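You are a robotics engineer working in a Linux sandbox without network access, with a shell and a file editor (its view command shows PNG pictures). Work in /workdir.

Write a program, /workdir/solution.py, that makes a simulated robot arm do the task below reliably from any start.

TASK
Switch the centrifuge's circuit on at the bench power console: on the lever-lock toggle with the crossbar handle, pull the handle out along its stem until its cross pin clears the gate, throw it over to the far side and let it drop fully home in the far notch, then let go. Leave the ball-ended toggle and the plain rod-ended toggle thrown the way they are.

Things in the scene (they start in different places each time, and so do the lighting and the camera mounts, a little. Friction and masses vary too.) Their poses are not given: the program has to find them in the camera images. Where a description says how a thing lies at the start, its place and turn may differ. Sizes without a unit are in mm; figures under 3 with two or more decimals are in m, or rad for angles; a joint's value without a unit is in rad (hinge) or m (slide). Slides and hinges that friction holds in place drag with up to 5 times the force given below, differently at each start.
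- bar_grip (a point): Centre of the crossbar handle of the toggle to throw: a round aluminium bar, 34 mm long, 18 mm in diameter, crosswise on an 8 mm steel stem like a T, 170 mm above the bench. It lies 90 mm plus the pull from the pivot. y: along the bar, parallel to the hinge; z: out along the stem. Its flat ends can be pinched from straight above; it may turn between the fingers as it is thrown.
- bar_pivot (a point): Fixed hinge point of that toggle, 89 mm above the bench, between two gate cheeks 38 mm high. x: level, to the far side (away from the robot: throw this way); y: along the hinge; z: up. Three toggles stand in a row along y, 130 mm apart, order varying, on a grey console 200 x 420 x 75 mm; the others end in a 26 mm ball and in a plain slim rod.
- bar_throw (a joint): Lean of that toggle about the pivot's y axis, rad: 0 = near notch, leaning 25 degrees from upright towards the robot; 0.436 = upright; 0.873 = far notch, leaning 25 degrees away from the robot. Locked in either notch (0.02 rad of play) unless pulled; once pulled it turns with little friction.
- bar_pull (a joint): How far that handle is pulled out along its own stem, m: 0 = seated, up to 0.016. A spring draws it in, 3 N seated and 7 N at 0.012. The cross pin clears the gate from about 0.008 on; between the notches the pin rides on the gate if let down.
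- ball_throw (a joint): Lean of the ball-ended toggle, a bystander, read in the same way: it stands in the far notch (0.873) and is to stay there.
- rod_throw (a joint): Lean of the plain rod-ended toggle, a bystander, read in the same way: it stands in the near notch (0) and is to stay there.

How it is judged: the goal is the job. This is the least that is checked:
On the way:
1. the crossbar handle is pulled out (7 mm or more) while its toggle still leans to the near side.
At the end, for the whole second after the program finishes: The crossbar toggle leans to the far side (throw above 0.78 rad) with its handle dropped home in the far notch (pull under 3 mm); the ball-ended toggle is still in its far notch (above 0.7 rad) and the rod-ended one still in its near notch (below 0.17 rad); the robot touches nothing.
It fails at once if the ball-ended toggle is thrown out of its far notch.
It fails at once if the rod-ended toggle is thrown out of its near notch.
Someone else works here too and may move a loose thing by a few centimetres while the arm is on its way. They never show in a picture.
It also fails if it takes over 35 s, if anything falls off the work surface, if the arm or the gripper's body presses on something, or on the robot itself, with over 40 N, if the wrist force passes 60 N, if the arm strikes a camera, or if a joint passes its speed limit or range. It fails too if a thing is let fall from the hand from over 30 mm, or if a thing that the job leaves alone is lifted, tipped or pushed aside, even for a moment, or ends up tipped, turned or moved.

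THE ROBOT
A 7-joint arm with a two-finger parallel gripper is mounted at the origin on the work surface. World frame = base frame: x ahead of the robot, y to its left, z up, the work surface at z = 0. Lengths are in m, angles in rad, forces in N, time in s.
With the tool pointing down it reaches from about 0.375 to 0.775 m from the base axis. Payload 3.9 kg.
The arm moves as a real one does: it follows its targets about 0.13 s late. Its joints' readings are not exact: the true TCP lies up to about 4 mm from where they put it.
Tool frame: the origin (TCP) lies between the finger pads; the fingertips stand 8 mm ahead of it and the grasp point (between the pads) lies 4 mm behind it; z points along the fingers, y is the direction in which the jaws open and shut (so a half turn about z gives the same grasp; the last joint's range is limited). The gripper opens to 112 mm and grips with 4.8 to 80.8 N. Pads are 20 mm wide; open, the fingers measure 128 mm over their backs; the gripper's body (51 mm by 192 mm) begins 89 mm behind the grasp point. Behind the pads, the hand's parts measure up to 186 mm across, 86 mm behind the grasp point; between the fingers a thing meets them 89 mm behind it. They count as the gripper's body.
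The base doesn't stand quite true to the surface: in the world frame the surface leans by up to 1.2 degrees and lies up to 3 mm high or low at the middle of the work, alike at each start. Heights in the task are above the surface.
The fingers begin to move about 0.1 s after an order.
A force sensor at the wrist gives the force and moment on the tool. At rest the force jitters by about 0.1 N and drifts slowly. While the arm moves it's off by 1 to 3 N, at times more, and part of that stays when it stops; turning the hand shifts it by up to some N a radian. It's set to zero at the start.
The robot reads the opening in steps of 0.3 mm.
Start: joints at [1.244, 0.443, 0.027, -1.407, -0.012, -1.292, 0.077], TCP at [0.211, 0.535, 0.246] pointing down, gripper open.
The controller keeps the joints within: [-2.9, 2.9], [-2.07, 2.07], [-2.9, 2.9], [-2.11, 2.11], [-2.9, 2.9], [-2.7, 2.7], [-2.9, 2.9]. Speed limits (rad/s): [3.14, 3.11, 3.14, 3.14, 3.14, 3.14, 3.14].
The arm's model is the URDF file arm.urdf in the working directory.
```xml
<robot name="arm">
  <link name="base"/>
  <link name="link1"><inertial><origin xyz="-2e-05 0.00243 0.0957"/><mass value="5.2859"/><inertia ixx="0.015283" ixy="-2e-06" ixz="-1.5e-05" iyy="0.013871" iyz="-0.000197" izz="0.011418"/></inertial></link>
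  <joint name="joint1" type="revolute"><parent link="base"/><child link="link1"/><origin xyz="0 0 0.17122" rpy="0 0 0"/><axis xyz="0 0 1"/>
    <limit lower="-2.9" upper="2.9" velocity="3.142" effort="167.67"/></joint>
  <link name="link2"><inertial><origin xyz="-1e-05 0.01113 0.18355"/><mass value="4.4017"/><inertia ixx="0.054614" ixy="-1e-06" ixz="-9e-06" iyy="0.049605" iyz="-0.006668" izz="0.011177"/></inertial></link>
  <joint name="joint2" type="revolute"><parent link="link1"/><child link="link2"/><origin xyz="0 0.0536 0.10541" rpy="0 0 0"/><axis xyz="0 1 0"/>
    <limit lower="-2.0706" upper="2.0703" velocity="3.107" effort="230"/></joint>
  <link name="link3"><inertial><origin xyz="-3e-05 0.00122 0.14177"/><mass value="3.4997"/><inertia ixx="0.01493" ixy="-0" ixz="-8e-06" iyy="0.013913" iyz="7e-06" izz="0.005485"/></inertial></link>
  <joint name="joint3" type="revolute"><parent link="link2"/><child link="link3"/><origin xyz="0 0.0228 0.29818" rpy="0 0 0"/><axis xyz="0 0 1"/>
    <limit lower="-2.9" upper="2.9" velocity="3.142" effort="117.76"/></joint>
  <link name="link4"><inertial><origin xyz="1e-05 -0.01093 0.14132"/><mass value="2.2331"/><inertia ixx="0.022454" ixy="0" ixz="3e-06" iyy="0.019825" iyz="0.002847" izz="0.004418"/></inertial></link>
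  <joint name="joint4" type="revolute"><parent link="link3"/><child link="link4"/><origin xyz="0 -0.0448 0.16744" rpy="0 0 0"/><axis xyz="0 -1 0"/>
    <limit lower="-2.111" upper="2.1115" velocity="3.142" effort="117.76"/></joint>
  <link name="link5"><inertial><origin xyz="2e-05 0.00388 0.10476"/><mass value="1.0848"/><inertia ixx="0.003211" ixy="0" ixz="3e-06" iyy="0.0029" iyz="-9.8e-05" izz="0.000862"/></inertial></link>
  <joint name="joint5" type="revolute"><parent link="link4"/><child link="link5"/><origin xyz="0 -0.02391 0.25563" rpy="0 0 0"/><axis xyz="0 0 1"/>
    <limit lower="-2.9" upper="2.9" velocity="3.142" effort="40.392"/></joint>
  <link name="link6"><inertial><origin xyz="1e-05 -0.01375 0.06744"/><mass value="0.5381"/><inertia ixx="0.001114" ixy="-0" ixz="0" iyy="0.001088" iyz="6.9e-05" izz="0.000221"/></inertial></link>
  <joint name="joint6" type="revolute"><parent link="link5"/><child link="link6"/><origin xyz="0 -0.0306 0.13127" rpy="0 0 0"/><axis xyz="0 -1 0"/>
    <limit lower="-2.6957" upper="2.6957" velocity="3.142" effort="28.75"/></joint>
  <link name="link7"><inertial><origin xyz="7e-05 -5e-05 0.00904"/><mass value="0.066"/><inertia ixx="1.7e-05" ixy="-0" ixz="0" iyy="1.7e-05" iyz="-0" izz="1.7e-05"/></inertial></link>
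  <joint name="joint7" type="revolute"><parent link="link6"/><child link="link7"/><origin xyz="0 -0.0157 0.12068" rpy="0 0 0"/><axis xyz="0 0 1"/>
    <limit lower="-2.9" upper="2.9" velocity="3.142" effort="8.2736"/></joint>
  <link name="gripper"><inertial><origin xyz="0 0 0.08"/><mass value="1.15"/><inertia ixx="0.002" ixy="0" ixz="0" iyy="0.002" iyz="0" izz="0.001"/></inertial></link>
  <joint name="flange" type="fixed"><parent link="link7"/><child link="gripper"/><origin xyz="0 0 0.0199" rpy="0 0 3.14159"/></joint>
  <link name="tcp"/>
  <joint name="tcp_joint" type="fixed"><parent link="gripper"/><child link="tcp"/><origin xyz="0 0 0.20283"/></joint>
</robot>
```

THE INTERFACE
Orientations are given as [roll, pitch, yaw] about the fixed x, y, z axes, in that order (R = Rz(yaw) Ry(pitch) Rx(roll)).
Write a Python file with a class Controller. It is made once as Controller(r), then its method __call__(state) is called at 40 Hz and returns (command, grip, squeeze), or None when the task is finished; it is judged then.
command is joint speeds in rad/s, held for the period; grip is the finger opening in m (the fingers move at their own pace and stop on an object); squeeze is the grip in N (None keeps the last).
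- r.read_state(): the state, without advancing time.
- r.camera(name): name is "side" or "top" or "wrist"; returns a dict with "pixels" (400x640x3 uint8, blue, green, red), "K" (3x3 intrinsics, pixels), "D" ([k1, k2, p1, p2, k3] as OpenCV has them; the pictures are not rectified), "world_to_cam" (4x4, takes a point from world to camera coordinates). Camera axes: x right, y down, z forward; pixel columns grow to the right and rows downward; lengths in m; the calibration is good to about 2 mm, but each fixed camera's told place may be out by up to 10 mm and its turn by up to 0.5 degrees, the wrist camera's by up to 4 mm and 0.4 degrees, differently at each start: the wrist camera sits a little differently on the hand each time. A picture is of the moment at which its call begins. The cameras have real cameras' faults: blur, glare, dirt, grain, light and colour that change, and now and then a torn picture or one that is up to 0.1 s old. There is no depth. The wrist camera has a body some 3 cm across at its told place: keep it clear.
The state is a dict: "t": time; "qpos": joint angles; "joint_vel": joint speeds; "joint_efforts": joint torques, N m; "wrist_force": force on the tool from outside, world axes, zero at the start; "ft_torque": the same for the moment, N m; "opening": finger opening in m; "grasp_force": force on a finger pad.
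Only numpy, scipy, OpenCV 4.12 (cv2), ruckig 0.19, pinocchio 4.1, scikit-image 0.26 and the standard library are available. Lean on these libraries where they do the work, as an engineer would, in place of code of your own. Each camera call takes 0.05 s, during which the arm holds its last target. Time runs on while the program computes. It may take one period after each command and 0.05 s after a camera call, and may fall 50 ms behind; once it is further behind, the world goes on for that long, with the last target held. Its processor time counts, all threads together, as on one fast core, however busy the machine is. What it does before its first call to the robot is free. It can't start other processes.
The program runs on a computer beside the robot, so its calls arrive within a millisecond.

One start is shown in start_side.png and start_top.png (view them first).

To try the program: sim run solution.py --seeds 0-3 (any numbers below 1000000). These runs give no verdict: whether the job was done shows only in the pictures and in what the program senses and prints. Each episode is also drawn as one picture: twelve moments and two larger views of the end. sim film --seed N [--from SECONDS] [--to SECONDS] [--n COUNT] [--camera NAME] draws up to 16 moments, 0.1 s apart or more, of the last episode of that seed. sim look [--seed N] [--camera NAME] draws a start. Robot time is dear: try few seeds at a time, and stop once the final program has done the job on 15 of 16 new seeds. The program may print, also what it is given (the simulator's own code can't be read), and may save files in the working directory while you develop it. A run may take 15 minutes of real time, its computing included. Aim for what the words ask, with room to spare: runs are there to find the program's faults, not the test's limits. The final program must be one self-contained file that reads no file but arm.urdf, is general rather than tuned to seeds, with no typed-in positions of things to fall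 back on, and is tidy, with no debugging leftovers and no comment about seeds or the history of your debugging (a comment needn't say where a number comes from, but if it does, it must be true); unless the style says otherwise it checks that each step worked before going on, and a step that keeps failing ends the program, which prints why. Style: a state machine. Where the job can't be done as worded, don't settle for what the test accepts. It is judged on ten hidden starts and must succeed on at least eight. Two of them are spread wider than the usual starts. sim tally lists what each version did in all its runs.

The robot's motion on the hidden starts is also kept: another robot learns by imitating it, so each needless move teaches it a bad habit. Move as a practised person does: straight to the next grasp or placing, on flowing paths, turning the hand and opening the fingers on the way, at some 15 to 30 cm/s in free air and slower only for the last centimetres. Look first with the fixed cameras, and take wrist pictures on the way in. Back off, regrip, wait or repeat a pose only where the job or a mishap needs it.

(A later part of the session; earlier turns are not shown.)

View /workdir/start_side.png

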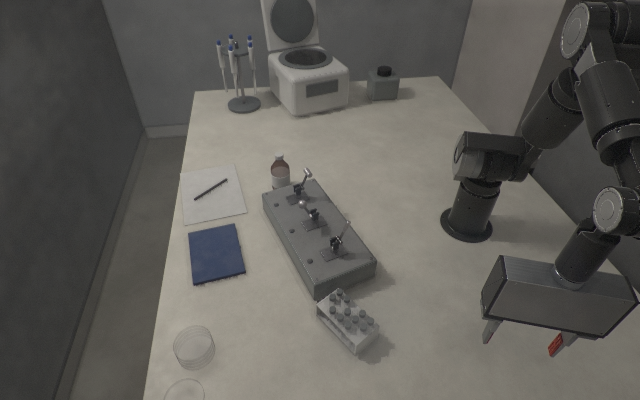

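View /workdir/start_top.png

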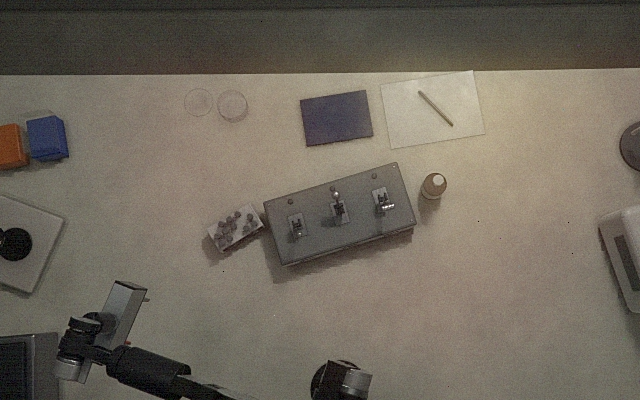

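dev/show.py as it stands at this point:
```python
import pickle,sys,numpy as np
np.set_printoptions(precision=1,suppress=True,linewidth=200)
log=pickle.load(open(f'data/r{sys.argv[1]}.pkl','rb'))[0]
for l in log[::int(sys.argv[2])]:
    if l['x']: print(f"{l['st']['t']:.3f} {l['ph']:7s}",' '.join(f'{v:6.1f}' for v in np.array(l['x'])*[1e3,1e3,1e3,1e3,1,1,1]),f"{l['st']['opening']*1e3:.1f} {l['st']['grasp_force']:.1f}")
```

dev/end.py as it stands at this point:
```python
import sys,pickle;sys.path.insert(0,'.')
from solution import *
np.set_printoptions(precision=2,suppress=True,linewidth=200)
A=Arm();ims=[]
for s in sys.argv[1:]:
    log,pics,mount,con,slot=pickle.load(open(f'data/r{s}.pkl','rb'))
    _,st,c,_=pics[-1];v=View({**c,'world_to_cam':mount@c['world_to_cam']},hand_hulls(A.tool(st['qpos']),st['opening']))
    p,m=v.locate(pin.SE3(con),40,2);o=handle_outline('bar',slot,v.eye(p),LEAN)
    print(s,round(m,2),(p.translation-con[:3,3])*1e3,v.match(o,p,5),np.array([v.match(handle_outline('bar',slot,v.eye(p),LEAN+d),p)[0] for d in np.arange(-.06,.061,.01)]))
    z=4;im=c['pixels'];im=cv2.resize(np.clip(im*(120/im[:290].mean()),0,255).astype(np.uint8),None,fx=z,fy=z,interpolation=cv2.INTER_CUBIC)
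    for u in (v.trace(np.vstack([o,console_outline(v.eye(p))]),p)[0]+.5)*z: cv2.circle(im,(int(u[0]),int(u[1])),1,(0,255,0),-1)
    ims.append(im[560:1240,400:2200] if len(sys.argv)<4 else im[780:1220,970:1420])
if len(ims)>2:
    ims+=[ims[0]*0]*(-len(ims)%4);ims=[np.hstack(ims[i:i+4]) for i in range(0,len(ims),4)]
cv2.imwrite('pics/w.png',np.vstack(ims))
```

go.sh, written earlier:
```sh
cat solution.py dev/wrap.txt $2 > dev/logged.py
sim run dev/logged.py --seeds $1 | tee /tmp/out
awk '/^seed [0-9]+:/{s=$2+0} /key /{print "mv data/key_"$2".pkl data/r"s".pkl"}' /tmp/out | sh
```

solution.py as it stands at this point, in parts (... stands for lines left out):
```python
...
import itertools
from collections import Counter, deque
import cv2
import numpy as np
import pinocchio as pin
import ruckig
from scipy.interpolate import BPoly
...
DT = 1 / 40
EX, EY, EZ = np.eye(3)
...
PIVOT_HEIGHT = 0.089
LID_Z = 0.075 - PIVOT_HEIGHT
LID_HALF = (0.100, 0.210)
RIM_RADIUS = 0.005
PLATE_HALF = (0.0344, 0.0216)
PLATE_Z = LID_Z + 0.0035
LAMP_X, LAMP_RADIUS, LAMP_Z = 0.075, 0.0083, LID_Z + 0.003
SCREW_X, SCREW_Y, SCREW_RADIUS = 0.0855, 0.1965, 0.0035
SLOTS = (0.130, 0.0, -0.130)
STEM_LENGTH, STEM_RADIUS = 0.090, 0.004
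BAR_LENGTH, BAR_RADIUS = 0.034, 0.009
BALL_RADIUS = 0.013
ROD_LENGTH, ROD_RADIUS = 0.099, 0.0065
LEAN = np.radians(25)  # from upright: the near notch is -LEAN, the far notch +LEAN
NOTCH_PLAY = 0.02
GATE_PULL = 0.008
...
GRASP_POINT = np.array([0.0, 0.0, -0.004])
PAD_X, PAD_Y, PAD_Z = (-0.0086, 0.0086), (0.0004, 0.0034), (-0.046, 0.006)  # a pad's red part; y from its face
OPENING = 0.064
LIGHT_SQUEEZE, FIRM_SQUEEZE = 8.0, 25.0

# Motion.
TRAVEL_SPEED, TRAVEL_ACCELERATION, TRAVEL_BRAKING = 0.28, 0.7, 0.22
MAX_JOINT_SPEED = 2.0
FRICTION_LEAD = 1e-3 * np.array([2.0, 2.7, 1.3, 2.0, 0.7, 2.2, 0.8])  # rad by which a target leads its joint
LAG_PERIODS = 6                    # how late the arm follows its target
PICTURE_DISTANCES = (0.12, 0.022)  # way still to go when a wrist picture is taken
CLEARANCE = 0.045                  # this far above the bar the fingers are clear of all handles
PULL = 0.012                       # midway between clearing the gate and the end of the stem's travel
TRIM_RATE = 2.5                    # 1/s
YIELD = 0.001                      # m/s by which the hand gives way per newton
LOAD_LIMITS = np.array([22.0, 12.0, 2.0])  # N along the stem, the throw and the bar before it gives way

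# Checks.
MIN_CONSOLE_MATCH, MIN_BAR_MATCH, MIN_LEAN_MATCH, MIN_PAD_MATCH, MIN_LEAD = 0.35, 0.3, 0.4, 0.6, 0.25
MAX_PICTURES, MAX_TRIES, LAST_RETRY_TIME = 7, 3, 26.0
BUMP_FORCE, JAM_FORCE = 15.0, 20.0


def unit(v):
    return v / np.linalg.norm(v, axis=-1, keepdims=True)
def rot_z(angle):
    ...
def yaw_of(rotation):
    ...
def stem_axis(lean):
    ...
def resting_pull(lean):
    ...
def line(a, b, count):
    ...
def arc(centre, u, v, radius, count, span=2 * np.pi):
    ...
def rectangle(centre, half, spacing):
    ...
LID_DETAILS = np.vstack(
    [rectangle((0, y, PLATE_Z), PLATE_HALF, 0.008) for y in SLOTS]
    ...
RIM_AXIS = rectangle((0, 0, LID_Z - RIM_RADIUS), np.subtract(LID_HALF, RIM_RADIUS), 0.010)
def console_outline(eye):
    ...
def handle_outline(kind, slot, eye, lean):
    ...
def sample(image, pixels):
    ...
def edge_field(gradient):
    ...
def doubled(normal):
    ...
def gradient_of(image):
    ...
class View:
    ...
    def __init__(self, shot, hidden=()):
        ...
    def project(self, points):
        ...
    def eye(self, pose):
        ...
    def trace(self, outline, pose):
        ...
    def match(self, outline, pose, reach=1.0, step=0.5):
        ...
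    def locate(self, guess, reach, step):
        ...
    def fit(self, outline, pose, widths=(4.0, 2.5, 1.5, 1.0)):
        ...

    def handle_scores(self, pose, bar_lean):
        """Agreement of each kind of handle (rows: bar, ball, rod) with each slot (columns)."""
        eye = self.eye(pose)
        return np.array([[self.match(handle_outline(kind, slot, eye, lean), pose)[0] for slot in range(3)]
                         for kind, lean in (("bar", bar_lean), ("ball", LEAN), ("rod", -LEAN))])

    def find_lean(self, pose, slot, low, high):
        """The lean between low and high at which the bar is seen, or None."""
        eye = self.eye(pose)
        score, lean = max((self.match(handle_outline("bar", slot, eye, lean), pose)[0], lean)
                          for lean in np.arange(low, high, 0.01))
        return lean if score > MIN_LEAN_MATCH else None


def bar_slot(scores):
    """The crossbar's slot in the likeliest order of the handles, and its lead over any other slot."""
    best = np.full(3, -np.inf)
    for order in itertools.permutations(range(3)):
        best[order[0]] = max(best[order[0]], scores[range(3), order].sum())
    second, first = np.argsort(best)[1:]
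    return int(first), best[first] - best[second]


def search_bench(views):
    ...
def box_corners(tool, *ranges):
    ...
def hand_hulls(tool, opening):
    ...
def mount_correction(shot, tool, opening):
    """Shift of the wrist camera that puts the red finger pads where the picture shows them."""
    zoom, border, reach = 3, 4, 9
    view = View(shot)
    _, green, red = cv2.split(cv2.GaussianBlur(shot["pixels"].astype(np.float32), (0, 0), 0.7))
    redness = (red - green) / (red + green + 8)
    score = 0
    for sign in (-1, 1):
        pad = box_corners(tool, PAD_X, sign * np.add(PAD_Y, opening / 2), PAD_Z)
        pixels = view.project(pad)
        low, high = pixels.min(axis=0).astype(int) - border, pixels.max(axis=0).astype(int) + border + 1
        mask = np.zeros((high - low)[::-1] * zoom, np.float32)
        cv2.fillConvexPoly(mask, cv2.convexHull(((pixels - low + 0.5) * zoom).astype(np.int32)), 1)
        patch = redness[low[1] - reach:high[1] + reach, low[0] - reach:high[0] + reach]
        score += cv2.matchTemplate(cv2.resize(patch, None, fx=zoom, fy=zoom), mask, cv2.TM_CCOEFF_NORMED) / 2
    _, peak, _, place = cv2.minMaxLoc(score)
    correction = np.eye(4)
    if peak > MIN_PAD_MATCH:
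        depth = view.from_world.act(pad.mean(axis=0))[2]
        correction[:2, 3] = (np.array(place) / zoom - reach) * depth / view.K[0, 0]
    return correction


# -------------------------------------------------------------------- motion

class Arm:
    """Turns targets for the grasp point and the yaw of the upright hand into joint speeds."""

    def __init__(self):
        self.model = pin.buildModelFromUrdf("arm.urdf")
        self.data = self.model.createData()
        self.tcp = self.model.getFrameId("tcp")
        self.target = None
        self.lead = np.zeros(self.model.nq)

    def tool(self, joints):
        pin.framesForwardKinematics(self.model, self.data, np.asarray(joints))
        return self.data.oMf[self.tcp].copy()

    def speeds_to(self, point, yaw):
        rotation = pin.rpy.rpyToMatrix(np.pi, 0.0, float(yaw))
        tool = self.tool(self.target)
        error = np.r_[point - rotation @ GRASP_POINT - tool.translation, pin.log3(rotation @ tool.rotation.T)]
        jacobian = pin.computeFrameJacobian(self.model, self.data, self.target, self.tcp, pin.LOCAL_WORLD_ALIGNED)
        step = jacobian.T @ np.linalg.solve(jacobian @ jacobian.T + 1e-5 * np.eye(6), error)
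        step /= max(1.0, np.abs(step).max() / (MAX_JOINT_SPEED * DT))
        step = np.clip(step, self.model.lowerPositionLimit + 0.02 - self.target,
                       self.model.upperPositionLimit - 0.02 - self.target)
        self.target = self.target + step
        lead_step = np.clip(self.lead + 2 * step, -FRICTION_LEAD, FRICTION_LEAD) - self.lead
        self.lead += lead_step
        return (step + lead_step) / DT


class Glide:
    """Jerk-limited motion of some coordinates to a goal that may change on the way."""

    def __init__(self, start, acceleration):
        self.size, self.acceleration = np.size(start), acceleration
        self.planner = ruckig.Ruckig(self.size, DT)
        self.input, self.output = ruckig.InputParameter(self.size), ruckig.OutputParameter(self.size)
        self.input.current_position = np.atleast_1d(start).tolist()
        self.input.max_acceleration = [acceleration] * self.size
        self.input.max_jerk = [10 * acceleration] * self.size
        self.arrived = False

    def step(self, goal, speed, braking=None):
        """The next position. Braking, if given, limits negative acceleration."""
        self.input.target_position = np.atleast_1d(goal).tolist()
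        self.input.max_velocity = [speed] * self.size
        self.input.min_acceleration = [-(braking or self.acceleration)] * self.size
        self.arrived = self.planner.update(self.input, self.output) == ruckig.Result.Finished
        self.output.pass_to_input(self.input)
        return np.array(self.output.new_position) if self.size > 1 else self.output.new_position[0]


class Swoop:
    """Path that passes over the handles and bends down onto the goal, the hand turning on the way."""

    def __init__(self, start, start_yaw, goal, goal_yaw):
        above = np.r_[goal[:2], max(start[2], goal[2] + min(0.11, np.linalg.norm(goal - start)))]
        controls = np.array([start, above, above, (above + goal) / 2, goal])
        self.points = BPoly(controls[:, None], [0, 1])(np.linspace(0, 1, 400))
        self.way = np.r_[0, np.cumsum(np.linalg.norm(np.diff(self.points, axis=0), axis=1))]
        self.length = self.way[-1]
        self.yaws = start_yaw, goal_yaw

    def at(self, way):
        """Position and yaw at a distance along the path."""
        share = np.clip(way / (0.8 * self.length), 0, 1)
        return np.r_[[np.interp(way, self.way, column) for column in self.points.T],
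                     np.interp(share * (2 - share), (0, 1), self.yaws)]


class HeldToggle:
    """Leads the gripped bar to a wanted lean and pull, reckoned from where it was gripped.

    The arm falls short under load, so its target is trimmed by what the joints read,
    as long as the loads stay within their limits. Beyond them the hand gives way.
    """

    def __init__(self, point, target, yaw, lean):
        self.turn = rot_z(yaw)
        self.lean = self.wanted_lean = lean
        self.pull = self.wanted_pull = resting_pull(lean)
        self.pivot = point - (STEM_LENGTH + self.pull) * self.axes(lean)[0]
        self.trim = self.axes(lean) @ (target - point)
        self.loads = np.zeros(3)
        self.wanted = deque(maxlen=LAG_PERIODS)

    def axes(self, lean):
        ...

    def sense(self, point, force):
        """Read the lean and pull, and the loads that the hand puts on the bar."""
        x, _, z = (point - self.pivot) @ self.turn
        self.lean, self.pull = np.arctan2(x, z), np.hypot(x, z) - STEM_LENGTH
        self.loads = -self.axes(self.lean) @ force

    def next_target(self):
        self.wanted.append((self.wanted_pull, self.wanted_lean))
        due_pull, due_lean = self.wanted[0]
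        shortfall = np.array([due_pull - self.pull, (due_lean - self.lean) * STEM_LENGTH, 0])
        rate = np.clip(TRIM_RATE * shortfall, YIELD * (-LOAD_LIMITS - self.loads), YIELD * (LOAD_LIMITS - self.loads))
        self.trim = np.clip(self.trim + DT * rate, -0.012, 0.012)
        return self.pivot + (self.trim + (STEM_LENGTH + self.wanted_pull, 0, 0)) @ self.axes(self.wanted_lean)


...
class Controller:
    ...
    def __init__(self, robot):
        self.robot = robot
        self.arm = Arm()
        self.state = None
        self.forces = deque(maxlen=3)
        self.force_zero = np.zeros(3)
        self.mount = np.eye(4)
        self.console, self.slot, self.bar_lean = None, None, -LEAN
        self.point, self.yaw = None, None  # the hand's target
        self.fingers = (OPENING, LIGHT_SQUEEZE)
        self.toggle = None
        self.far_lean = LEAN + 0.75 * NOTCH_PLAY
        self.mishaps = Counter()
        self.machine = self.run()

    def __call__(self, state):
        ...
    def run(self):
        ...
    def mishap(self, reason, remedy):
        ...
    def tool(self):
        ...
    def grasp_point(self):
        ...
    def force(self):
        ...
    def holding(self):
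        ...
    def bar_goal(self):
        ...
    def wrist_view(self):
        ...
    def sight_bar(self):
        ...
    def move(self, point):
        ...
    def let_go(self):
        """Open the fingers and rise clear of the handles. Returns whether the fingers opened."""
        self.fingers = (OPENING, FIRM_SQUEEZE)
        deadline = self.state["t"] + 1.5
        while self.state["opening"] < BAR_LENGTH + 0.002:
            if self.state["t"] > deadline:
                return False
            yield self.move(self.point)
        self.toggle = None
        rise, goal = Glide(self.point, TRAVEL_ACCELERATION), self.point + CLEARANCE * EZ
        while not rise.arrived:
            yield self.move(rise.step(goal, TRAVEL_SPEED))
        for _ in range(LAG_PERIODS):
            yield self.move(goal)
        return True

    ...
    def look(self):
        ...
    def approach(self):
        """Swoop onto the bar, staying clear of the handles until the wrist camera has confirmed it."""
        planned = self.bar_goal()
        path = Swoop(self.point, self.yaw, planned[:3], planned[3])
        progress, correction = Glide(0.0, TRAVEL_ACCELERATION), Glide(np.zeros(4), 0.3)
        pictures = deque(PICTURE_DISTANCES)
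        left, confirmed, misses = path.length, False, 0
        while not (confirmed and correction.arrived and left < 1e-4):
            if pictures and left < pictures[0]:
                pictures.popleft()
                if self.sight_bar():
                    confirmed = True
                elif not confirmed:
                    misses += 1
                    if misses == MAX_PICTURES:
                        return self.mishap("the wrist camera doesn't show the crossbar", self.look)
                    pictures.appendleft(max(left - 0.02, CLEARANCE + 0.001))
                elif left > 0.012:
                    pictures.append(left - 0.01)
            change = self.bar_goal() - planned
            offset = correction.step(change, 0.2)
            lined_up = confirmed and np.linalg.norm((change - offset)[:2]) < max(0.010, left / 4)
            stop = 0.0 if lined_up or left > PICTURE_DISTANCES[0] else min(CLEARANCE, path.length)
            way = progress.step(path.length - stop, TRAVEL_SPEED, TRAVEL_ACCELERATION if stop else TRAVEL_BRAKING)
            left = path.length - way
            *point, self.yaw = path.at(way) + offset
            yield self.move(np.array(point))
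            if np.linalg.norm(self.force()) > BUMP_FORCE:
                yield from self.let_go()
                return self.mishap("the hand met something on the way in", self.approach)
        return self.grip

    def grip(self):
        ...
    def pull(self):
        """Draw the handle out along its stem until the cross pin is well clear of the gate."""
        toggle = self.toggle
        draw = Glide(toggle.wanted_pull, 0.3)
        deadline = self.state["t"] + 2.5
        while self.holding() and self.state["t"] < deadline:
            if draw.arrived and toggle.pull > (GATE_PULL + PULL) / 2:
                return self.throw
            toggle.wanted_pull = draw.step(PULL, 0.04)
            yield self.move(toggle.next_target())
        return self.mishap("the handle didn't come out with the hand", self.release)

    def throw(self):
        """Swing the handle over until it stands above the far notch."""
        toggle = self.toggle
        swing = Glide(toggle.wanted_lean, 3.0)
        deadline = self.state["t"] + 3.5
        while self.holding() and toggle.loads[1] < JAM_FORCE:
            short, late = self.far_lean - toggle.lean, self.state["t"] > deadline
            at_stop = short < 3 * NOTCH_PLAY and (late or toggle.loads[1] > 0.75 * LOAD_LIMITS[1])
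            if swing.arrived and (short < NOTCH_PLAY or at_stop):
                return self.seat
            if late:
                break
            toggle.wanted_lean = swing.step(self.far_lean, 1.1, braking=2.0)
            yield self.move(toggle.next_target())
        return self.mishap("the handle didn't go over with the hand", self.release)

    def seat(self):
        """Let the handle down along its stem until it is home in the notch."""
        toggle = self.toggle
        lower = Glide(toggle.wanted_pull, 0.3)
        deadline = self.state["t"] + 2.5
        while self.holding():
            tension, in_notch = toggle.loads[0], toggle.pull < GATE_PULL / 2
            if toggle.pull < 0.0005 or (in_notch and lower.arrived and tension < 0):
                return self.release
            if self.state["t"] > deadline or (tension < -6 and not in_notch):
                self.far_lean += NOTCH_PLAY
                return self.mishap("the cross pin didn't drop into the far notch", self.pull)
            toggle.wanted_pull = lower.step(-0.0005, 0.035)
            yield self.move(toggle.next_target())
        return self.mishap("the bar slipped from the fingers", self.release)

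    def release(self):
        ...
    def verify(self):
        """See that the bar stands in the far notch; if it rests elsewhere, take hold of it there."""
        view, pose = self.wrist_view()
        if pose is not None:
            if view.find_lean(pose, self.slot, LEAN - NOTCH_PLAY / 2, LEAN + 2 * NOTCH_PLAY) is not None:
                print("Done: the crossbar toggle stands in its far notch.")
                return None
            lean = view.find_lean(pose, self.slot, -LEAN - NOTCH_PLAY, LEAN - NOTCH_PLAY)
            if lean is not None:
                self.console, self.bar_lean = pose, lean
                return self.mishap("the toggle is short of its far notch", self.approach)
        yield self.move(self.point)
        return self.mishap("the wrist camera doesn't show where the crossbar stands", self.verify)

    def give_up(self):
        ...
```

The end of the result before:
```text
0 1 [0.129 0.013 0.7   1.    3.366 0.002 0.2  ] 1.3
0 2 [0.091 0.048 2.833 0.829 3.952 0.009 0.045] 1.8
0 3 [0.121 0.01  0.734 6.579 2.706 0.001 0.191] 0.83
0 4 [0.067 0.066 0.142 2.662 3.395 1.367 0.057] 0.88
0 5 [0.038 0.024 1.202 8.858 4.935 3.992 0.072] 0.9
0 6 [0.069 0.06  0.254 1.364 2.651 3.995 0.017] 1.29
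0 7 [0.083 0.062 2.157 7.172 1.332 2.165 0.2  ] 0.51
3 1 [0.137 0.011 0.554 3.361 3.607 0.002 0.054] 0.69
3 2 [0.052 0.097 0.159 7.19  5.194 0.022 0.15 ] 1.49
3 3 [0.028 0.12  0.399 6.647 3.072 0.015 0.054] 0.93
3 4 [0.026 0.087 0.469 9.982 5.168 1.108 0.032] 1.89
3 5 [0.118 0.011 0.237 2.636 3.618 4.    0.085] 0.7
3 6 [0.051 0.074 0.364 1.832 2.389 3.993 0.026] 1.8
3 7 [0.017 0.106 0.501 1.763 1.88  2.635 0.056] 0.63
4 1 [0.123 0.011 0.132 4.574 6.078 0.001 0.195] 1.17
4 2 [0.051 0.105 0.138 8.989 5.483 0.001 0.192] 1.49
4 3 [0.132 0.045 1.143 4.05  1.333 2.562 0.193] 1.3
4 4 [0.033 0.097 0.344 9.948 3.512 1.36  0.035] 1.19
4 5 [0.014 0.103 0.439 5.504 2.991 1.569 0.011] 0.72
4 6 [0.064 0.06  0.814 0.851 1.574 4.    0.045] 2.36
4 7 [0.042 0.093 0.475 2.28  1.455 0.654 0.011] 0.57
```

```bash
cd /workdir; cat > dev/ed.py <<'E'
s=open('solution.py').read()
def rep(a,b):
    global s
    assert s.count(a)==1,(a,s.count(a)); s=s.replace(a,b)
def cut(a,b,new):
    global s
    i=s.index(a);j=s.index(b,i) if b else len(s);s=s[:i]+new+s[j:]
def save(): open('solution.py','w').write(s)
E
PYTHONPATH=dev python3 - <<'E'
from ed import *
cut('FRICTION_LEAD =','PICTURE_DIST','LAG_PERIODS = 7                    # how late the loaded arm follows its target\n')
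rep('        self.lead = np.zeros(self.model.nq)\n','')
cut('        lead_step = np.clip','\n\nclass Glide','        return step / DT\n')
rep('TRIM_RATE = 2.5 ','STEM_SAG, THROW_SAG = 0.002, 0.0035  # how far friction holds the arm back in these strokes\nTRIM_RATE = 1.8 ')
rep('''    The arm falls short under load, so its target is trimmed by what the joints read,
    as long as the loads stay within their limits. Beyond them the hand gives way.''','''    The arm falls short under load, so its target runs ahead by the expected sag and is trimmed
    by what the joints read, as long as the loads stay within their limits. Beyond them it gives way.''')
rep('''        self.loads = np.zeros(3)
''','''        self.loads, self.sag = np.zeros(3), np.zeros(3)
''')
rep('''    def next_target(self):
''','''    def next_target(self, sag):
        """The hand's next target, given the stroke's expected sag in the console frame."""
        self.sag += 0.2 * (self.turn @ sag - self.sag)
''')
rep('''        return self.pivot + (self.trim + (STEM_LENGTH + self.wanted_pull, 0, 0)) @ self.axes(self.wanted_lean)''','''        reach = self.trim + (STEM_LENGTH + self.wanted_pull, 0, 0)
        return self.pivot + self.sag + reach @ self.axes(self.wanted_lean)''')
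rep('''0.04)
            yield self.move(toggle.next_target())''','''0.04)
            yield self.move(toggle.next_target(STEM_SAG * stem_axis(toggle.lean)))''')
rep('''2.0)
            yield self.move(toggle.next_target())''','''2.0)
            yield self.move(toggle.next_target(THROW_SAG * EX))''')
rep('''0.035)
            yield self.move(toggle.next_target())''','''0.035)
            yield self.move(toggle.next_target(THROW_SAG * EX - 1.5 * STEM_SAG * stem_axis(LEAN)))''')
rep('LEAN + 0.75 * NOTCH_PLAY','LEAN + NOTCH_PLAY / 2')
rep('(short < NOTCH_PLAY or at_stop)','(short < NOTCH_PLAY / 2 or at_stop)')
rep('PICTURE_DISTANCES = (0.12, 0.022)','PICTURE_DISTANCES = (0.11, 0.022)')
save()
E
bash dev/go.sh 5-7; for s in 5 6 7; do python3 dev/show.py $s 4; echo; done;  python3 dev/end.py 3 4 5 6 7
```

View /workdir/pics/w.png

```text
seed 5: ran (8.51 s, 0.08 s of it while the program computed)
  peaks (forces smoothed over 0.04 s; joint_speed as a share of its limit): {'wrist_N': 9.63, 'joint_speed': 0.2}
  printed:
    sight 2.11 True 0 [488.6 135.3 170.2  69.4] [ 5.3 -1.1 -1.7  2.4]
    sight 2.71 True 0 [487.5 136.5 170.3  70.2] [-1.   1.2  0.   0.8]
    Done: the crossbar toggle stands in its far notch.
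    key 56943
seed 6: ran (8.74 s, 0.09 s of it while the program computed)
  peaks (forces smoothed over 0.04 s; joint_speed as a share of its limit): {'wrist_N': 10.3, 'joint_speed': 0.18}
  printed:
    sight 2.34 True 0 [490.2  55.2 174.4 163.2] [ 7.1 -2.  -0.3  9.6]
    sight 2.97 True 0 [489.1  56.1 174.2 164.1] [-1.1  0.9 -0.1  1. ]
    Done: the crossbar toggle stands in its far notch.
    key 270378
seed 7: ran (8.87 s, 0.1 s of it while the program computed)
  peaks (forces smoothed over 0.04 s; joint_speed as a share of its limit): {'wrist_N': 10.21, 'joint_speed': 0.18}
  printed:
    sight 2.5 True 2 [493.4  22.7 165.4  64. ] [-6.7 -1.1  0.4  9.2]
    sight 3.1 True 2 [495.7  26.1 171.1  59.8] [ 2.4  3.4  5.7 -4.2]
    Done: the crossbar toggle stands in its far notch.
    key 59723
seed 5 drawn, picture: /workdir/pics/film_23_5.png
seed 6 drawn, picture: /workdir/pics/film_23_6.png
seed 7 drawn, picture: /workdir/pics/film_23_7.png
3 run
3.633 pull    -436.3    0.1 -436.4   -0.0   -0.4   -0.2   -0.2 34.0 25.0
3.733 pull    -436.3    1.6 -436.3   -0.0   -0.5   -0.3   -0.0 34.0 25.0
3.833 pull    -436.3    5.3 -436.4   -0.0   -0.4   -0.2   -0.0 34.0 25.0
3.933 pull    -436.3    9.3 -438.0    1.0    4.7   -1.8    0.1 34.0 25.0
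4.033 pull    -436.3   11.7 -438.5    5.5    5.9   -3.6    2.1 34.0 25.0
4.133 pull    -436.3   12.0 -436.9    9.8    6.9   -2.2    2.2 34.0 25.0
4.233 throw   -431.3   12.0 -436.6   11.4    7.6   -2.1    2.5 34.0 25.0
4.333 throw   -401.3   12.0 -437.3   11.5    8.1   -2.6    2.3 34.0 25.0
4.433 throw   -341.3   12.0 -427.9   12.9    8.2    1.2    4.4 34.0 25.0
4.533 throw   -251.5   12.0 -377.7   13.5    8.2    4.9   -1.4 34.0 25.0
4.633 throw   -143.0   12.0 -283.1   13.1    8.2    3.7   -0.8 34.0 25.0
4.733 throw    -33.0   12.0 -175.3   12.5    7.9    3.6   -1.9 34.0 25.0
4.833 throw     77.0   12.0  -71.1   12.3    8.0    4.1   -2.2 34.0 25.0
4.933 throw    185.1   12.0   31.9   12.2    8.6    4.0   -2.7 34.0 25.0
5.033 throw    277.2   12.0  135.6   12.2    8.3    3.6   -2.4 34.0 25.0
5.133 throw    349.4   12.0  235.2   12.3    7.9    2.9   -2.5 34.0 25.0
5.233 throw    401.5   12.0  314.9   12.3    7.3    3.1   -1.9 34.0 25.0
5.333 throw    433.7   12.0  375.0   12.3    7.9    2.8   -2.0 34.0 25.0
5.433 throw    445.9   12.0  415.9   12.2    7.8    2.9   -2.3 34.0 25.0
5.533 seat     446.3   12.0  437.6   12.2    7.8    3.0   -1.9 34.0 25.0
5.633 seat     446.3   11.0  443.0   12.0    7.8    3.1   -1.9 34.0 25.0
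5.733 seat     446.3    7.9  443.2   11.9    7.5    3.4   -1.3 34.0 25.0
5.833 seat     446.3    4.4  447.3   10.3    6.5    3.7   -1.5 34.0 25.0
5.933 seat     446.3    1.1  451.5    6.8    5.7    4.0   -3.5 34.0 25.0
6.033 seat     446.3   -0.4  455.8    3.5    4.7    3.7   -5.2 34.0 25.0
6.133 seat     446.3   -0.5  457.2    1.2    4.0    3.7   -6.1 34.0 25.0
6.233 release  446.3   -0.5  457.0    0.4    3.6    3.8   -4.4 34.0 25.0
6.333 release  446.3   -0.5  461.3    0.3    2.7    2.8   -2.8 34.8 0.8

3.842 pull    -436.3    0.0 -436.3    0.0    0.0    0.0    0.0 34.0 25.0
3.942 pull    -436.3    1.0 -436.4   -0.0   -0.2   -0.1    0.6 34.0 25.0
4.042 pull    -436.3    4.3 -436.3   -0.0   -0.1   -0.1    0.5 34.0 25.0
4.142 pull    -436.3    8.3 -436.9    0.4    3.4   -1.0    1.4 34.0 25.0
4.242 pull    -436.3   11.4 -438.4    4.1    5.6   -2.8    2.8 34.0 25.0
4.342 pull    -436.3   12.0 -437.1    8.7    6.4   -2.0    2.5 34.0 25.0
4.442 throw   -434.2   12.0 -436.7   10.9    7.4   -1.4    2.4 34.0 25.0
4.542 throw   -411.6   12.0 -437.8   11.1    8.0   -2.1    2.9 34.0 25.0
4.642 throw   -359.1   12.0 -429.3   12.3    8.1    1.6    5.7 34.0 25.0
4.742 throw   -276.6   12.0 -400.1   13.3    8.2    4.9    2.0 34.0 25.0
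4.842 throw   -170.5   12.0 -316.1   13.2    8.0    4.4   -0.2 34.0 25.0
4.942 throw    -60.5   12.0 -205.2   12.8    8.1    3.8   -1.1 34.0 25.0
5.042 throw     49.5   12.0 -100.6   12.4    7.9    3.8   -1.2 34.0 25.0
5.142 throw    159.0   12.0    3.1   12.3    8.1    3.7   -0.9 34.0 25.0
5.242 throw    256.1   12.0  107.9   12.3    8.3    4.1   -1.1 34.0 25.0
5.342 throw    333.2   12.0  213.5   12.4    8.6    3.3   -1.2 34.0 25.0
5.442 throw    390.4   12.0  300.0   12.4    7.9    3.1   -1.3 34.0 25.0
5.542 throw    427.5   12.0  364.6   12.3    7.2    3.5   -1.2 34.0 25.0
5.642 throw    444.7   12.0  409.9   12.3    7.5    3.4   -1.7 34.0 25.0
5.742 throw    446.3   12.0  436.0   12.3    7.5    3.7   -1.7 34.0 25.0
5.842 seat     446.3   11.5  444.5   12.2    7.8    3.8   -1.5 34.0 25.0
5.942 seat     446.3    8.8  444.8   12.0    7.7    3.8   -0.9 34.0 25.0
6.042 seat     446.3    5.3  447.7   11.1    7.1    3.8   -0.8 34.0 25.0
6.142 seat     446.3    1.8  449.9    7.8    6.1    4.2   -1.6 34.0 25.0
6.242 seat     446.3   -0.3  450.9    4.3    4.9    4.4   -3.0 34.0 25.0
6.342 seat     446.3   -0.5  451.3    1.5    4.1    4.3   -4.0 34.0 25.0
6.442 release  446.3   -0.5  451.7    0.4    3.6    4.5   -4.3 34.0 25.0
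6.542 release  446.3   -0.5  451.7    0.0    3.6    4.6   -4.4 34.0 25.0

4.050 pull    -436.3    0.2 -436.4   -0.0   -1.0   -0.0   -0.1 34.0 25.0
4.150 pull    -436.3    2.4 -436.3   -0.0   -1.2    0.1   -0.3 34.0 25.0
4.250 pull    -436.3    6.3 -436.5    0.0   -0.8   -0.1   -0.4 34.0 25.0
4.350 pull    -436.3   10.1 -438.1    1.8    4.6   -1.6    3.1 34.0 25.0
4.450 pull    -436.3   11.9 -437.3    6.6    6.1   -2.2    4.3 34.0 25.0
4.550 throw   -436.3   12.0 -436.4   10.1    6.9   -1.2    3.9 34.0 25.0
4.650 throw   -426.6   12.0 -436.8   11.0    7.3   -1.4    3.8 34.0 25.0
4.750 throw   -389.1   12.0 -436.0   11.3    7.9   -1.1    4.6 34.0 25.0
4.850 throw   -321.6   12.0 -418.2   12.8    7.7    3.2    5.0 34.0 25.0
4.950 throw   -225.1   12.0 -361.2   13.3    7.9    4.6    0.3 34.0 25.0
5.050 throw   -115.5   12.0 -259.0   13.0    7.5    3.9   -0.6 34.0 25.0
5.150 throw     -5.5   12.0 -150.8   12.6    7.6    3.4   -1.3 34.0 25.0
5.250 throw    104.5   12.0  -47.8   12.3    7.4    3.4   -1.1 34.0 25.0
5.350 throw    210.0   12.0   56.7   12.3    7.9    3.8   -0.9 34.0 25.0
5.450 throw    297.2   12.0  161.2   12.4    7.8    3.3   -1.5 34.0 25.0
5.550 throw    364.3   12.0  261.6   12.6    7.7    3.3   -1.8 34.0 25.0
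5.650 throw    411.5   12.0  337.7   12.6    7.9    3.0   -1.7 34.0 25.0
5.750 throw    438.6   12.0  392.3   12.5    7.6    3.1   -1.9 34.0 25.0
5.850 throw    446.3   12.0  427.5   12.5    7.5    3.5   -1.9 34.0 25.0
5.950 seat     446.3   11.8  443.9   12.4    7.5    3.2   -2.0 34.0 25.0
6.050 seat     446.3    9.6  445.6   12.1    7.4    3.4   -1.7 34.0 25.0
6.150 seat     446.3    6.2  447.2   11.7    6.9    3.7   -1.1 34.0 25.0
6.250 seat     446.3    2.7  451.1    8.8    6.1    3.6   -2.4 34.0 25.0
6.350 seat     446.3   -0.0  452.6    5.2    4.9    3.9   -3.5 34.0 25.0
6.450 seat     446.3   -0.5  453.6    2.2    3.9    3.7   -5.0 34.0 25.0
6.550 seat     446.3   -0.5  453.5    0.6    3.2    3.9   -5.7 34.0 25.0
6.650 release  446.3   -0.5  456.0    0.3    1.6    4.1   -6.0 34.0 25.0

3 0.71 [ 0.37 -0.18  1.28] (0.5758875608444214, array([ 0., -2.], dtype=float32)) [0.34 0.35 0.36 0.36 0.38 0.27 0.51 0.57 0.56 0.55 0.54 0.43 0.27]
4 0.74 [-0.54 -0.33  0.21] (0.546845555305481, array([-0.5, -3.5], dtype=float32)) [0.3  0.31 0.29 0.22 0.23 0.22 0.26 0.39 0.49 0.53 0.53 0.48 0.31]
5 0.75 [-0.53 -0.01  0.52] (0.66367506980896, array([-0.5, -2.5], dtype=float32)) [0.19 0.17 0.14 0.14 0.12 0.17 0.47 0.65 0.66 0.65 0.59 0.43 0.26]
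6 0.67 [-0.76 -0.03  1.11] (0.4103180170059204, array([-1. , -1.5], dtype=float32)) [0.34 0.31 0.15 0.22 0.26 0.36 0.41 0.41 0.41 0.39 0.27 0.24 0.21]
7 0.69 [-0.29 -0.65  1.41] (0.473075270652771, array([-0.5,  0. ], dtype=float32)) [0.28 0.37 0.43 0.45 0.47 0.48 0.47 0.47 0.4  0.38 0.36 0.32 0.31]
```

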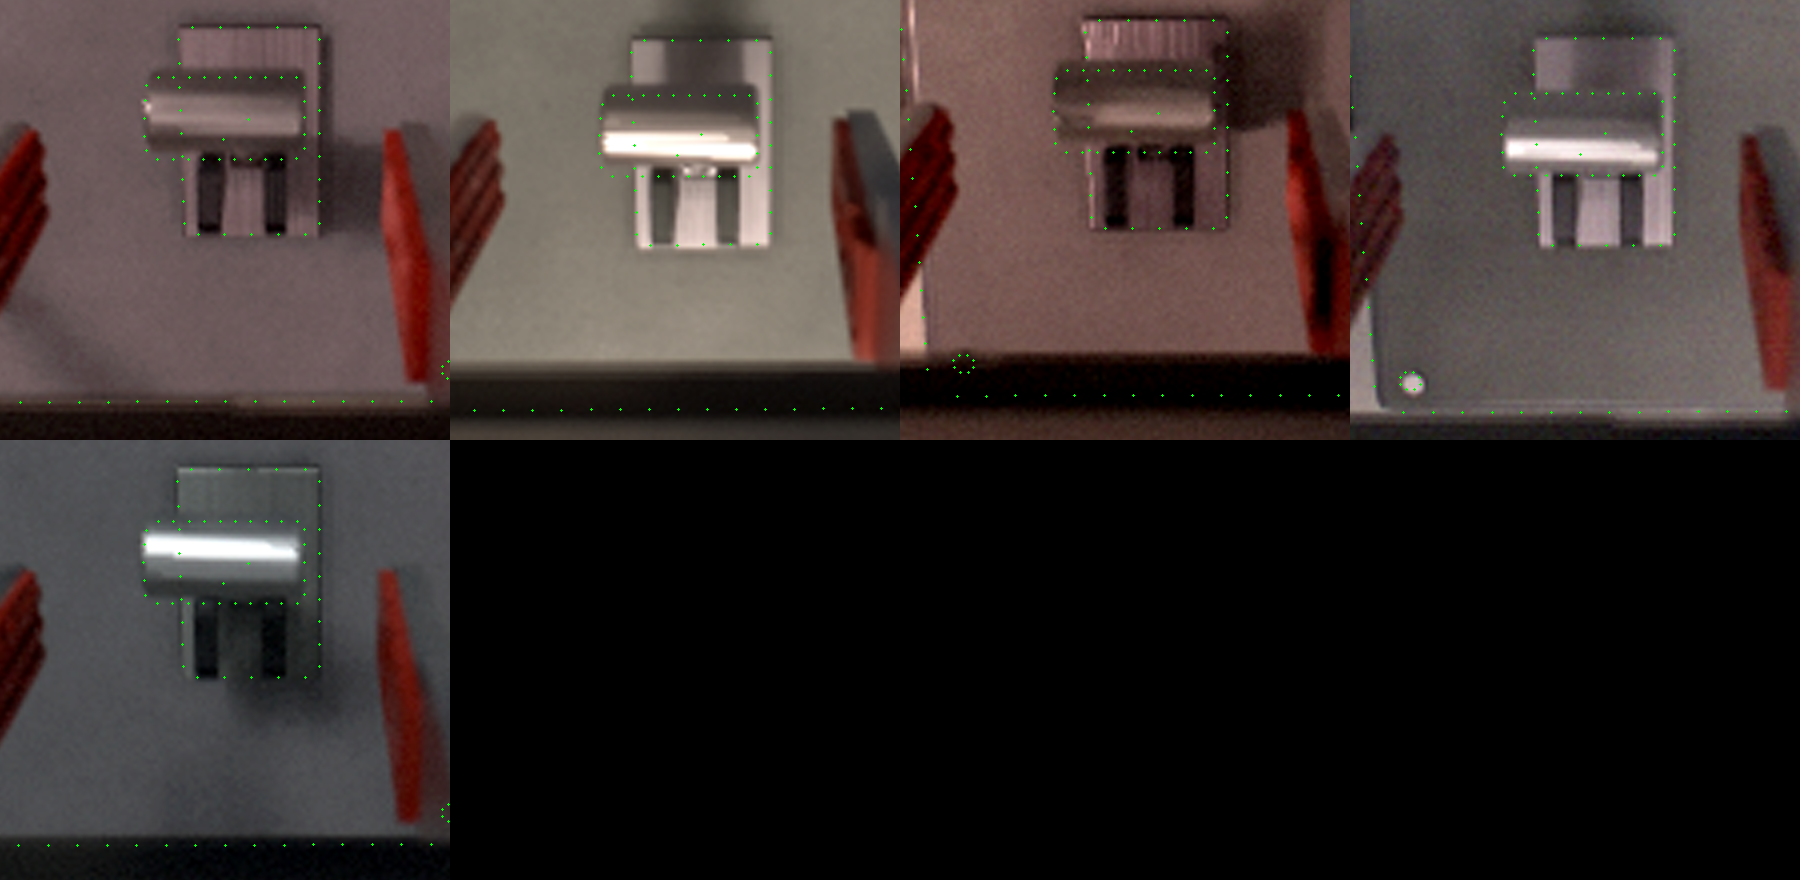

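```bash
cd /workdir; cat > dev/t5.py <<'E'
import sys,pickle;sys.path.insert(0,'.')
from solution import *
np.set_printoptions(precision=2,suppress=True,linewidth=220)
A=Arm()
for s in sys.argv[1:]:
    log,pics,mount,con,slot=pickle.load(open(f'data/r{s}.pkl','rb'))
    for _,st,c,ph in pics[-2:]:
        v=View({**c,'world_to_cam':mount@c['world_to_cam']},hand_hulls(A.tool(st['qpos']),st['opening']));p,m=v.locate(pin.SE3(con),40,2)
        print(s,ph[:3],np.array([v.match(handle_outline('bar',slot,v.eye(p),l),p)[0] for l in np.arange(-.46,.495,.01)]).reshape(-1,4).max(1))
E
python3 dev/t5.py 0 3 4 5 6 7
cat > dev/kin.py <<'E'
import sys;sys.path.insert(0,'.')
from solution import *
np.set_printoptions(precision=2,suppress=True,linewidth=220)
A=Arm();q0=np.array([1.244,0.443,0.027,-1.407,-0.012,-1.292,0.077])
for x,y,yaw in [(.468,-.268,0),(.40,-.38,-.6),(.33,-.3,-.6),(.38,0,0),(.38,-.15,.5),(.33,.3,.8),(.62,-.35,.6),(.62,.36,-.6),(.68,0,0)]:
    A.target=q0.copy();T=A.tool(q0);g=np.array([x,y,.17]);P=Swoop(T.act(GRASP_POINT),yaw_of(T.rotation),g,yaw)
    pts=[P.at(w) for w in np.arange(0,P.length+.007,.007)]
    piv=g-.09*rot_z(yaw)@stem_axis(-LEAN);n=len(pts);pts+=[np.r_[piv+.102*rot_z(yaw)@stem_axis(l),yaw] for l in np.linspace(-LEAN,LEAN,30)]
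    V=[];Q=[];E=[]
    for p in pts: V.append(A.speeds_to(p[:3],p[3]));Q.append(A.target);E.append(np.linalg.norm(A.tool(A.target).act(GRASP_POINT)-p[:3]))
    print(x,y,round(P.length,2),'rmin',np.hypot(*P.points[:,:2].T).min().round(3),'v',np.abs(V[:n]).max().round(2),'q',np.abs(Q).max(0),'err',round(max(E)*1e3,1))
E
python3 dev/kin.py
```

```text
0 app [ 0.82  0.79  0.76  0.66  0.39  0.35  0.23  0.18  0.2  -0.04 -0.05 -0.05  0.    0.06  0.09 -0.01 -0.21 -0.15  0.26  0.27  0.12 -0.02 -0.03 -0.02]
0 ver [ 0.01  0.02  0.02  0.04  0.04  0.04  0.03  0.02  0.05  0.08  0.1   0.12  0.22  0.32  0.3  -0.05 -0.08  0.1   0.41  0.32  0.15  0.17  0.58  0.61]
3 app [ 0.78  0.75  0.76  0.52  0.45  0.28  0.3   0.22  0.19  0.02  0.   -0.    0.02  0.26  0.25  0.06 -0.05 -0.08  0.31  0.27  0.03 -0.02  0.01  0.  ]
3 ver [ 0.01  0.01  0.01  0.01  0.01 -0.02 -0.02  0.    0.06  0.08  0.11  0.19  0.34  0.31  0.03 -0.07 -0.02  0.25  0.27  0.16  0.33  0.36  0.56  0.56]
4 app [ 0.78  0.78  0.71  0.7   0.46  0.46  0.46  0.25  0.23  0.04 -0.    0.04 -0.02  0.19  0.2  -0.04 -0.19 -0.16  0.33  0.33  0.17 -0.03 -0.06 -0.07]
4 ver [ 0.    0.    0.    0.    0.   -0.   -0.01 -0.01  0.04  0.04  0.05  0.13  0.34  0.4   0.19 -0.06  0.02  0.13  0.39  0.28  0.29  0.31  0.42  0.53]
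5 app [ 0.77  0.77  0.71  0.69  0.39  0.32  0.29  0.18  0.2  -0.01 -0.07 -0.03 -0.01  0.17  0.15 -0.11 -0.1  -0.09  0.27  0.13  0.    0.01  0.01  0.03]
5 ver [ 0.    0.    0.    0.    0.    0.   -0.01 -0.03  0.02  0.04  0.08  0.11  0.42  0.44 -0.02 -0.05  0.01  0.36  0.38  0.12  0.2   0.18  0.66  0.66]
6 app [ 0.64  0.64  0.55  0.52  0.39  0.36  0.36  0.31  0.1   0.13 -0.06  0.01  0.02  0.23  0.25 -0.1  -0.06 -0.04  0.22  0.22  0.15  0.01  0.05  0.04]
6 ver [-0.01 -0.   -0.   -0.   -0.   -0.   -0.01 -0.01 -0.02  0.04  0.1   0.14  0.18  0.37  0.34  0.05  0.07  0.34  0.52  0.35  0.34  0.34  0.41  0.41]
7 app [ 0.58  0.63  0.62  0.38  0.33  0.32  0.31  0.32  0.18  0.08  0.14  0.24  0.36  0.31  0.14  0.11  0.06  0.13  0.18  0.12 -0.01 -0.03  0.01  0.02]
7 ver [ 0.    0.    0.02  0.04  0.04  0.04  0.04  0.05  0.08  0.11  0.21  0.19  0.19  0.18  0.03 -0.04  0.01  0.21  0.3   0.26  0.25  0.45  0.48  0.39]
0.468 -0.268 0.91 rmin 0.364 v 0.79 q [1.24 0.71 0.64 1.86 0.33 1.29 0.71] err 0.1
0.4 -0.38 1.0 rmin 0.315 v 1.02 q [1.25 0.78 0.82 1.96 0.4  1.29 0.76] err 0.1
0.33 -0.3 0.91 rmin 0.284 v 1.55 q [1.27 0.63 0.97 2.01 0.42 1.29 0.93] err 0.2
0.38 0 0.63 rmin 0.362 v 0.94 q [1.24 0.44 0.61 1.95 0.24 1.29 0.55] err 0.3
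0.38 -0.15 0.77 rmin 0.333 v 1.05 q [1.24 0.46 0.69 1.92 0.29 1.29 1.02] err 0.2
0.33 0.3 0.34 rmin 0.446 v 0.72 q [1.24 0.45 0.22 1.85 0.08 1.29 0.14] err 0.2
0.62 -0.35 1.04 rmin 0.416 v 0.76 q [1.24 0.96 0.45 1.77 0.23 1.49 1.18] err 0.1
0.62 0.36 0.52 rmin 0.575 v 1.73 q [1.24 0.97 0.3  1.41 0.21 1.53 1.15] err 0.1
0.68 0 0.78 rmin 0.511 v 0.59 q [1.24 0.98 0.34 1.53 0.2  1.5  0.32] err 0.1
```

```bash
cd /workdir; PYTHONPATH=dev python3 - <<'E'
from ed import *
cut('    def find_lean','\n\ndef bar_slot','''    def find_lean(self, pose, slot, low, high):
        """The bar's best agreement at any lean between low and high, and that lean."""
        eye = self.eye(pose)
        return max((self.match(handle_outline("bar", slot, eye, lean), pose)[0], lean)
                   for lean in np.arange(low, high, 0.01))
''')
cut('            if view.find_lean(','                self.console, self.bar_lean = pose','''            match, _ = view.find_lean(pose, self.slot, LEAN - NOTCH_PLAY / 2, LEAN + 2 * NOTCH_PLAY)
            if match > (MIN_BAR_MATCH if self.seated else SURE_BAR_MATCH):
                print("Done: the crossbar toggle stands in its far notch.")
                return None
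            match, lean = view.find_lean(pose, self.slot, -LEAN - NOTCH_PLAY, LEAN - NOTCH_PLAY)
            if match > SURE_BAR_MATCH and not self.seated:
''')
rep('self.console, self.bar_lean = pose, lean','self.console, self.bar_lean = pose, lean if lean > 3 * NOTCH_PLAY - LEAN else -LEAN')
cut('MIN_CONSOLE_MATCH, MIN_BAR','\n\ndef unit','''MIN_CONSOLE_MATCH, MIN_PAD_MATCH = 0.35, 0.6
MIN_BAR_MATCH, SURE_BAR_MATCH = 0.27, 0.4  # where the bar is expected, and anywhere else
MIN_LEAD = 0.25                            # of the bar's slot over the next likeliest
BUMP_FORCE, JAM_FORCE = 15.0, 20.0
MAX_PICTURES, MAX_TRIES, LAST_RETRY_TIME = 7, 3, 26.0
''')
rep('''        self.toggle = None
        self.far_lean''','''        self.toggle, self.seated = None, False
        self.far_lean''')
rep('''tension < 0):
                return''','''tension < 0):
                self.seated = True
                return''')
rep('toggle.pull < 0.0005','toggle.pull < 0.001')
rep('if draw.arrived and toggle.pull > (GATE_PULL + PULL) / 2:','if draw.arrived and toggle.pull > GATE_PULL + 0.001:')
rep('is well clear of','is clear of')
rep('(short < NOTCH_PLAY / 2 or at_stop)','(short < NOTCH_PLAY or at_stop)')
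# bow the path away from the base
rep('''        self.way = np.r_[0, np.cumsum''','''        radii = np.linalg.norm(self.points[:, :2], axis=1)
        bow = max(min(MIN_REACH, radii[0], radii[-1]) - radii.min(), 0) * unit(self.points[radii.argmin(), :2])
        crossed = np.linalg.norm(self.points[:, :2] - start[:2], axis=1)
        self.points[:, :2] += np.sin(np.pi * crossed / max(crossed[-1], 1e-6))[:, None] * bow
        self.way = np.r_[0, np.cumsum''')
rep('MAX_JOINT_SPEED = 2.0\n','MAX_JOINT_SPEED = 2.0\nMIN_REACH = 0.375                  # paths bow out to keep about this far from the base axis\n')
rep('''                if self.sight_bar():
                    confirmed = True
''','''                expected = self.bar_goal()
                if self.sight_bar():
                    if confirmed and np.linalg.norm((self.bar_goal() - expected)[:3]) > 0.010:
                        pictures.appendleft(left)  # two pictures disagree: the next one decides
                    confirmed = True
''')
rep('''        while not (confirmed and correction.arrived and left < 1e-4):
''','''        deadline = self.state["t"] + 10.0
        while not (confirmed and correction.arrived and left < 1e-4):
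            if misses == MAX_PICTURES or self.state["t"] > deadline:
                return self.mishap("the wrist camera doesn't confirm the crossbar", self.look)
''')
rep('''                    if misses == MAX_PICTURES:
                        return self.mishap("the wrist camera doesn't show the crossbar", self.look)
''','')
save()
E
python3 dev/kin.py
cat > dev/f1.txt <<'E'

_L=Controller
class Controller(_L):
    def look(s):
        n=yield from _Base.look(s); s.slot=(s.slot+1)%3; print('INJECT wrong slot'); return n
E
cat > dev/f2.txt <<'E'

_L=Controller
class Controller(_L):
    hit=False
    def __call__(s,st):
        if not s.hit and s.toggle and s.toggle.lean>-.3: s.hit=True; s.fingers=(.045,8.); print('INJECT lost grip')
        return super().__call__(st)
E
bash dev/go.sh 8 dev/f1.txt; bash dev/go.sh 9 dev/f2.txt; python3 dev/show.py 9 6
```

```text
0.468 -0.268 0.91 rmin 0.375 v 0.76 q [1.24 0.71 0.62 1.84 0.32 1.29 0.7 ] err 0.1
0.4 -0.38 1.01 rmin 0.375 v 0.81 q [1.24 0.76 0.71 1.82 0.37 1.29 0.62] err 0.1
0.33 -0.3 0.93 rmin 0.368 v 0.88 q [1.24 0.59 0.76 1.82 0.36 1.29 0.68] err 0.2
0.38 0 0.63 rmin 0.369 v 0.9 q [1.24 0.44 0.6  1.95 0.24 1.29 0.53] err 0.3
0.38 -0.15 0.78 rmin 0.367 v 0.91 q [1.24 0.44 0.63 1.88 0.26 1.29 1.  ] err 0.2
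0.33 0.3 0.34 rmin 0.446 v 0.72 q [1.24 0.45 0.22 1.85 0.08 1.29 0.14] err 0.2
0.62 -0.35 1.04 rmin 0.416 v 0.76 q [1.24 0.96 0.45 1.77 0.23 1.49 1.18] err 0.1
0.62 0.36 0.52 rmin 0.575 v 1.73 q [1.24 0.97 0.3  1.41 0.21 1.53 1.15] err 0.1
0.68 0 0.78 rmin 0.511 v 0.59 q [1.24 0.98 0.34 1.53 0.2  1.5  0.32] err 0.1
seed 8: ran (9.84 s, 0.09 s of it while the program computed)
  peaks (forces smoothed over 0.04 s; joint_speed as a share of its limit): {'wrist_N': 11.58, 'joint_speed': 0.23}
  printed:
    INJECT wrong slot
    sight 2.57 True 0 [ 572.6  150.9  172.7 -270.9] [ 41.1 135.9  -1.8  -1.2]
    sight 4.12 True 0 [ 571.7  151.9  170.9 -268.1] [-0.9  1.  -1.8  2.8]
    Done: the crossbar toggle stands in its far notch.
    key 432402
seed 8 drawn, picture: /workdir/pics/film_24_8.png
1 run
seed 9: ran (12.06 s, 0.08 s of it while the program computed)
  peaks (forces smoothed over 0.04 s; joint_speed as a share of its limit): {'wrist_N': 10.17, 'joint_speed': 0.19}
  printed:
    sight 2.61 True 1 [530.4 -11.8 173.7 172.1] [ -5.8 -10.6   0.9   9.1]
    sight 3.21 True 1 [530.  -12.5 173.3 170.9] [-0.4 -0.7 -0.4 -1.2]
    INJECT lost grip
    Trying again: the handle didn't go over with the hand.
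    Trying again: the toggle is short of its far notch.
    sight 6.11 True 1 [554.3  -8.3 187.4 170. ] [ 0.9 -0.1 -0.  -0.5]
    sight 6.71 True 1 [554.6  -8.4 188.2 170.8] [ 0.3 -0.1  0.8  0.8]
    Done: the crossbar toggle stands in its far notch.
    key 67205
seed 9 drawn, picture: /workdir/pics/film_25_9.png
1 run
4.233 pull    -436.3    1.6 -436.3   -0.0   -2.0    0.1   -0.7 34.0 25.0
4.383 pull    -436.3    7.3 -437.1    0.1   -0.2   -0.4   -0.2 34.0 25.0
4.533 pull    -436.3   11.7 -437.1    5.2    5.6   -1.5    2.9 34.0 25.0
4.683 throw   -435.7   12.0 -435.9   12.1    7.5   -1.3    0.5 34.0 25.0
4.833 throw   -401.3   12.0 -437.2   13.3    8.6   -1.8    1.0 34.0 25.0
4.983 throw   -300.1   12.0 -400.2   15.0    8.4    4.1    1.4 34.0 25.0
5.133 throw   -143.0   12.0 -278.6   13.3    7.7    3.9    1.1 34.0 25.0
5.283 release   -5.5   12.0 -113.7   12.2    5.1    0.8    0.5 34.8 0.0
7.683 pull    -126.3    8.9 -126.2    8.0   -3.6    0.8   -0.8 34.0 25.0
7.833 pull    -126.3   11.8 -126.9    8.0   -2.8   -0.0   -0.5 34.0 25.0
7.983 pull    -126.3   12.0 -135.7    8.4    6.5   -2.9    3.2 34.0 25.0
8.133 throw   -124.2   12.0 -135.6    9.5    7.3   -2.1    4.6 34.0 25.0
8.283 throw    -79.1   12.0 -125.0   11.5    7.9    1.4    5.7 34.0 25.0
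8.433 throw     33.3   12.0  -71.3   13.9    8.6    3.9    4.8 34.0 25.0
8.583 throw    190.4   12.0   41.6   13.6    7.8    4.0    3.9 34.0 25.0
8.733 throw    319.6   12.0  187.0   12.8    7.7    3.4    2.2 34.0 25.0
8.883 throw    403.7   12.0  310.8   12.1    7.6    2.7    1.6 34.0 25.0
9.033 throw    442.9   12.0  394.3   11.9    7.9    2.8    1.1 34.0 25.0
9.183 seat     446.3   11.9  434.3   11.8    7.3    3.2    0.9 34.0 25.0
9.333 seat     446.3    8.8  439.7   11.5    7.2    3.5    1.7 34.0 25.0
9.483 seat     446.3    3.5  446.7    9.4    6.4    3.4    2.1 34.0 25.0
9.633 seat     446.3   -0.3  449.5    4.1    4.9    3.8    0.9 34.0 25.0
9.783 release  446.3   -0.5  455.8    0.7    3.5    4.0    0.3 34.0 25.0
```

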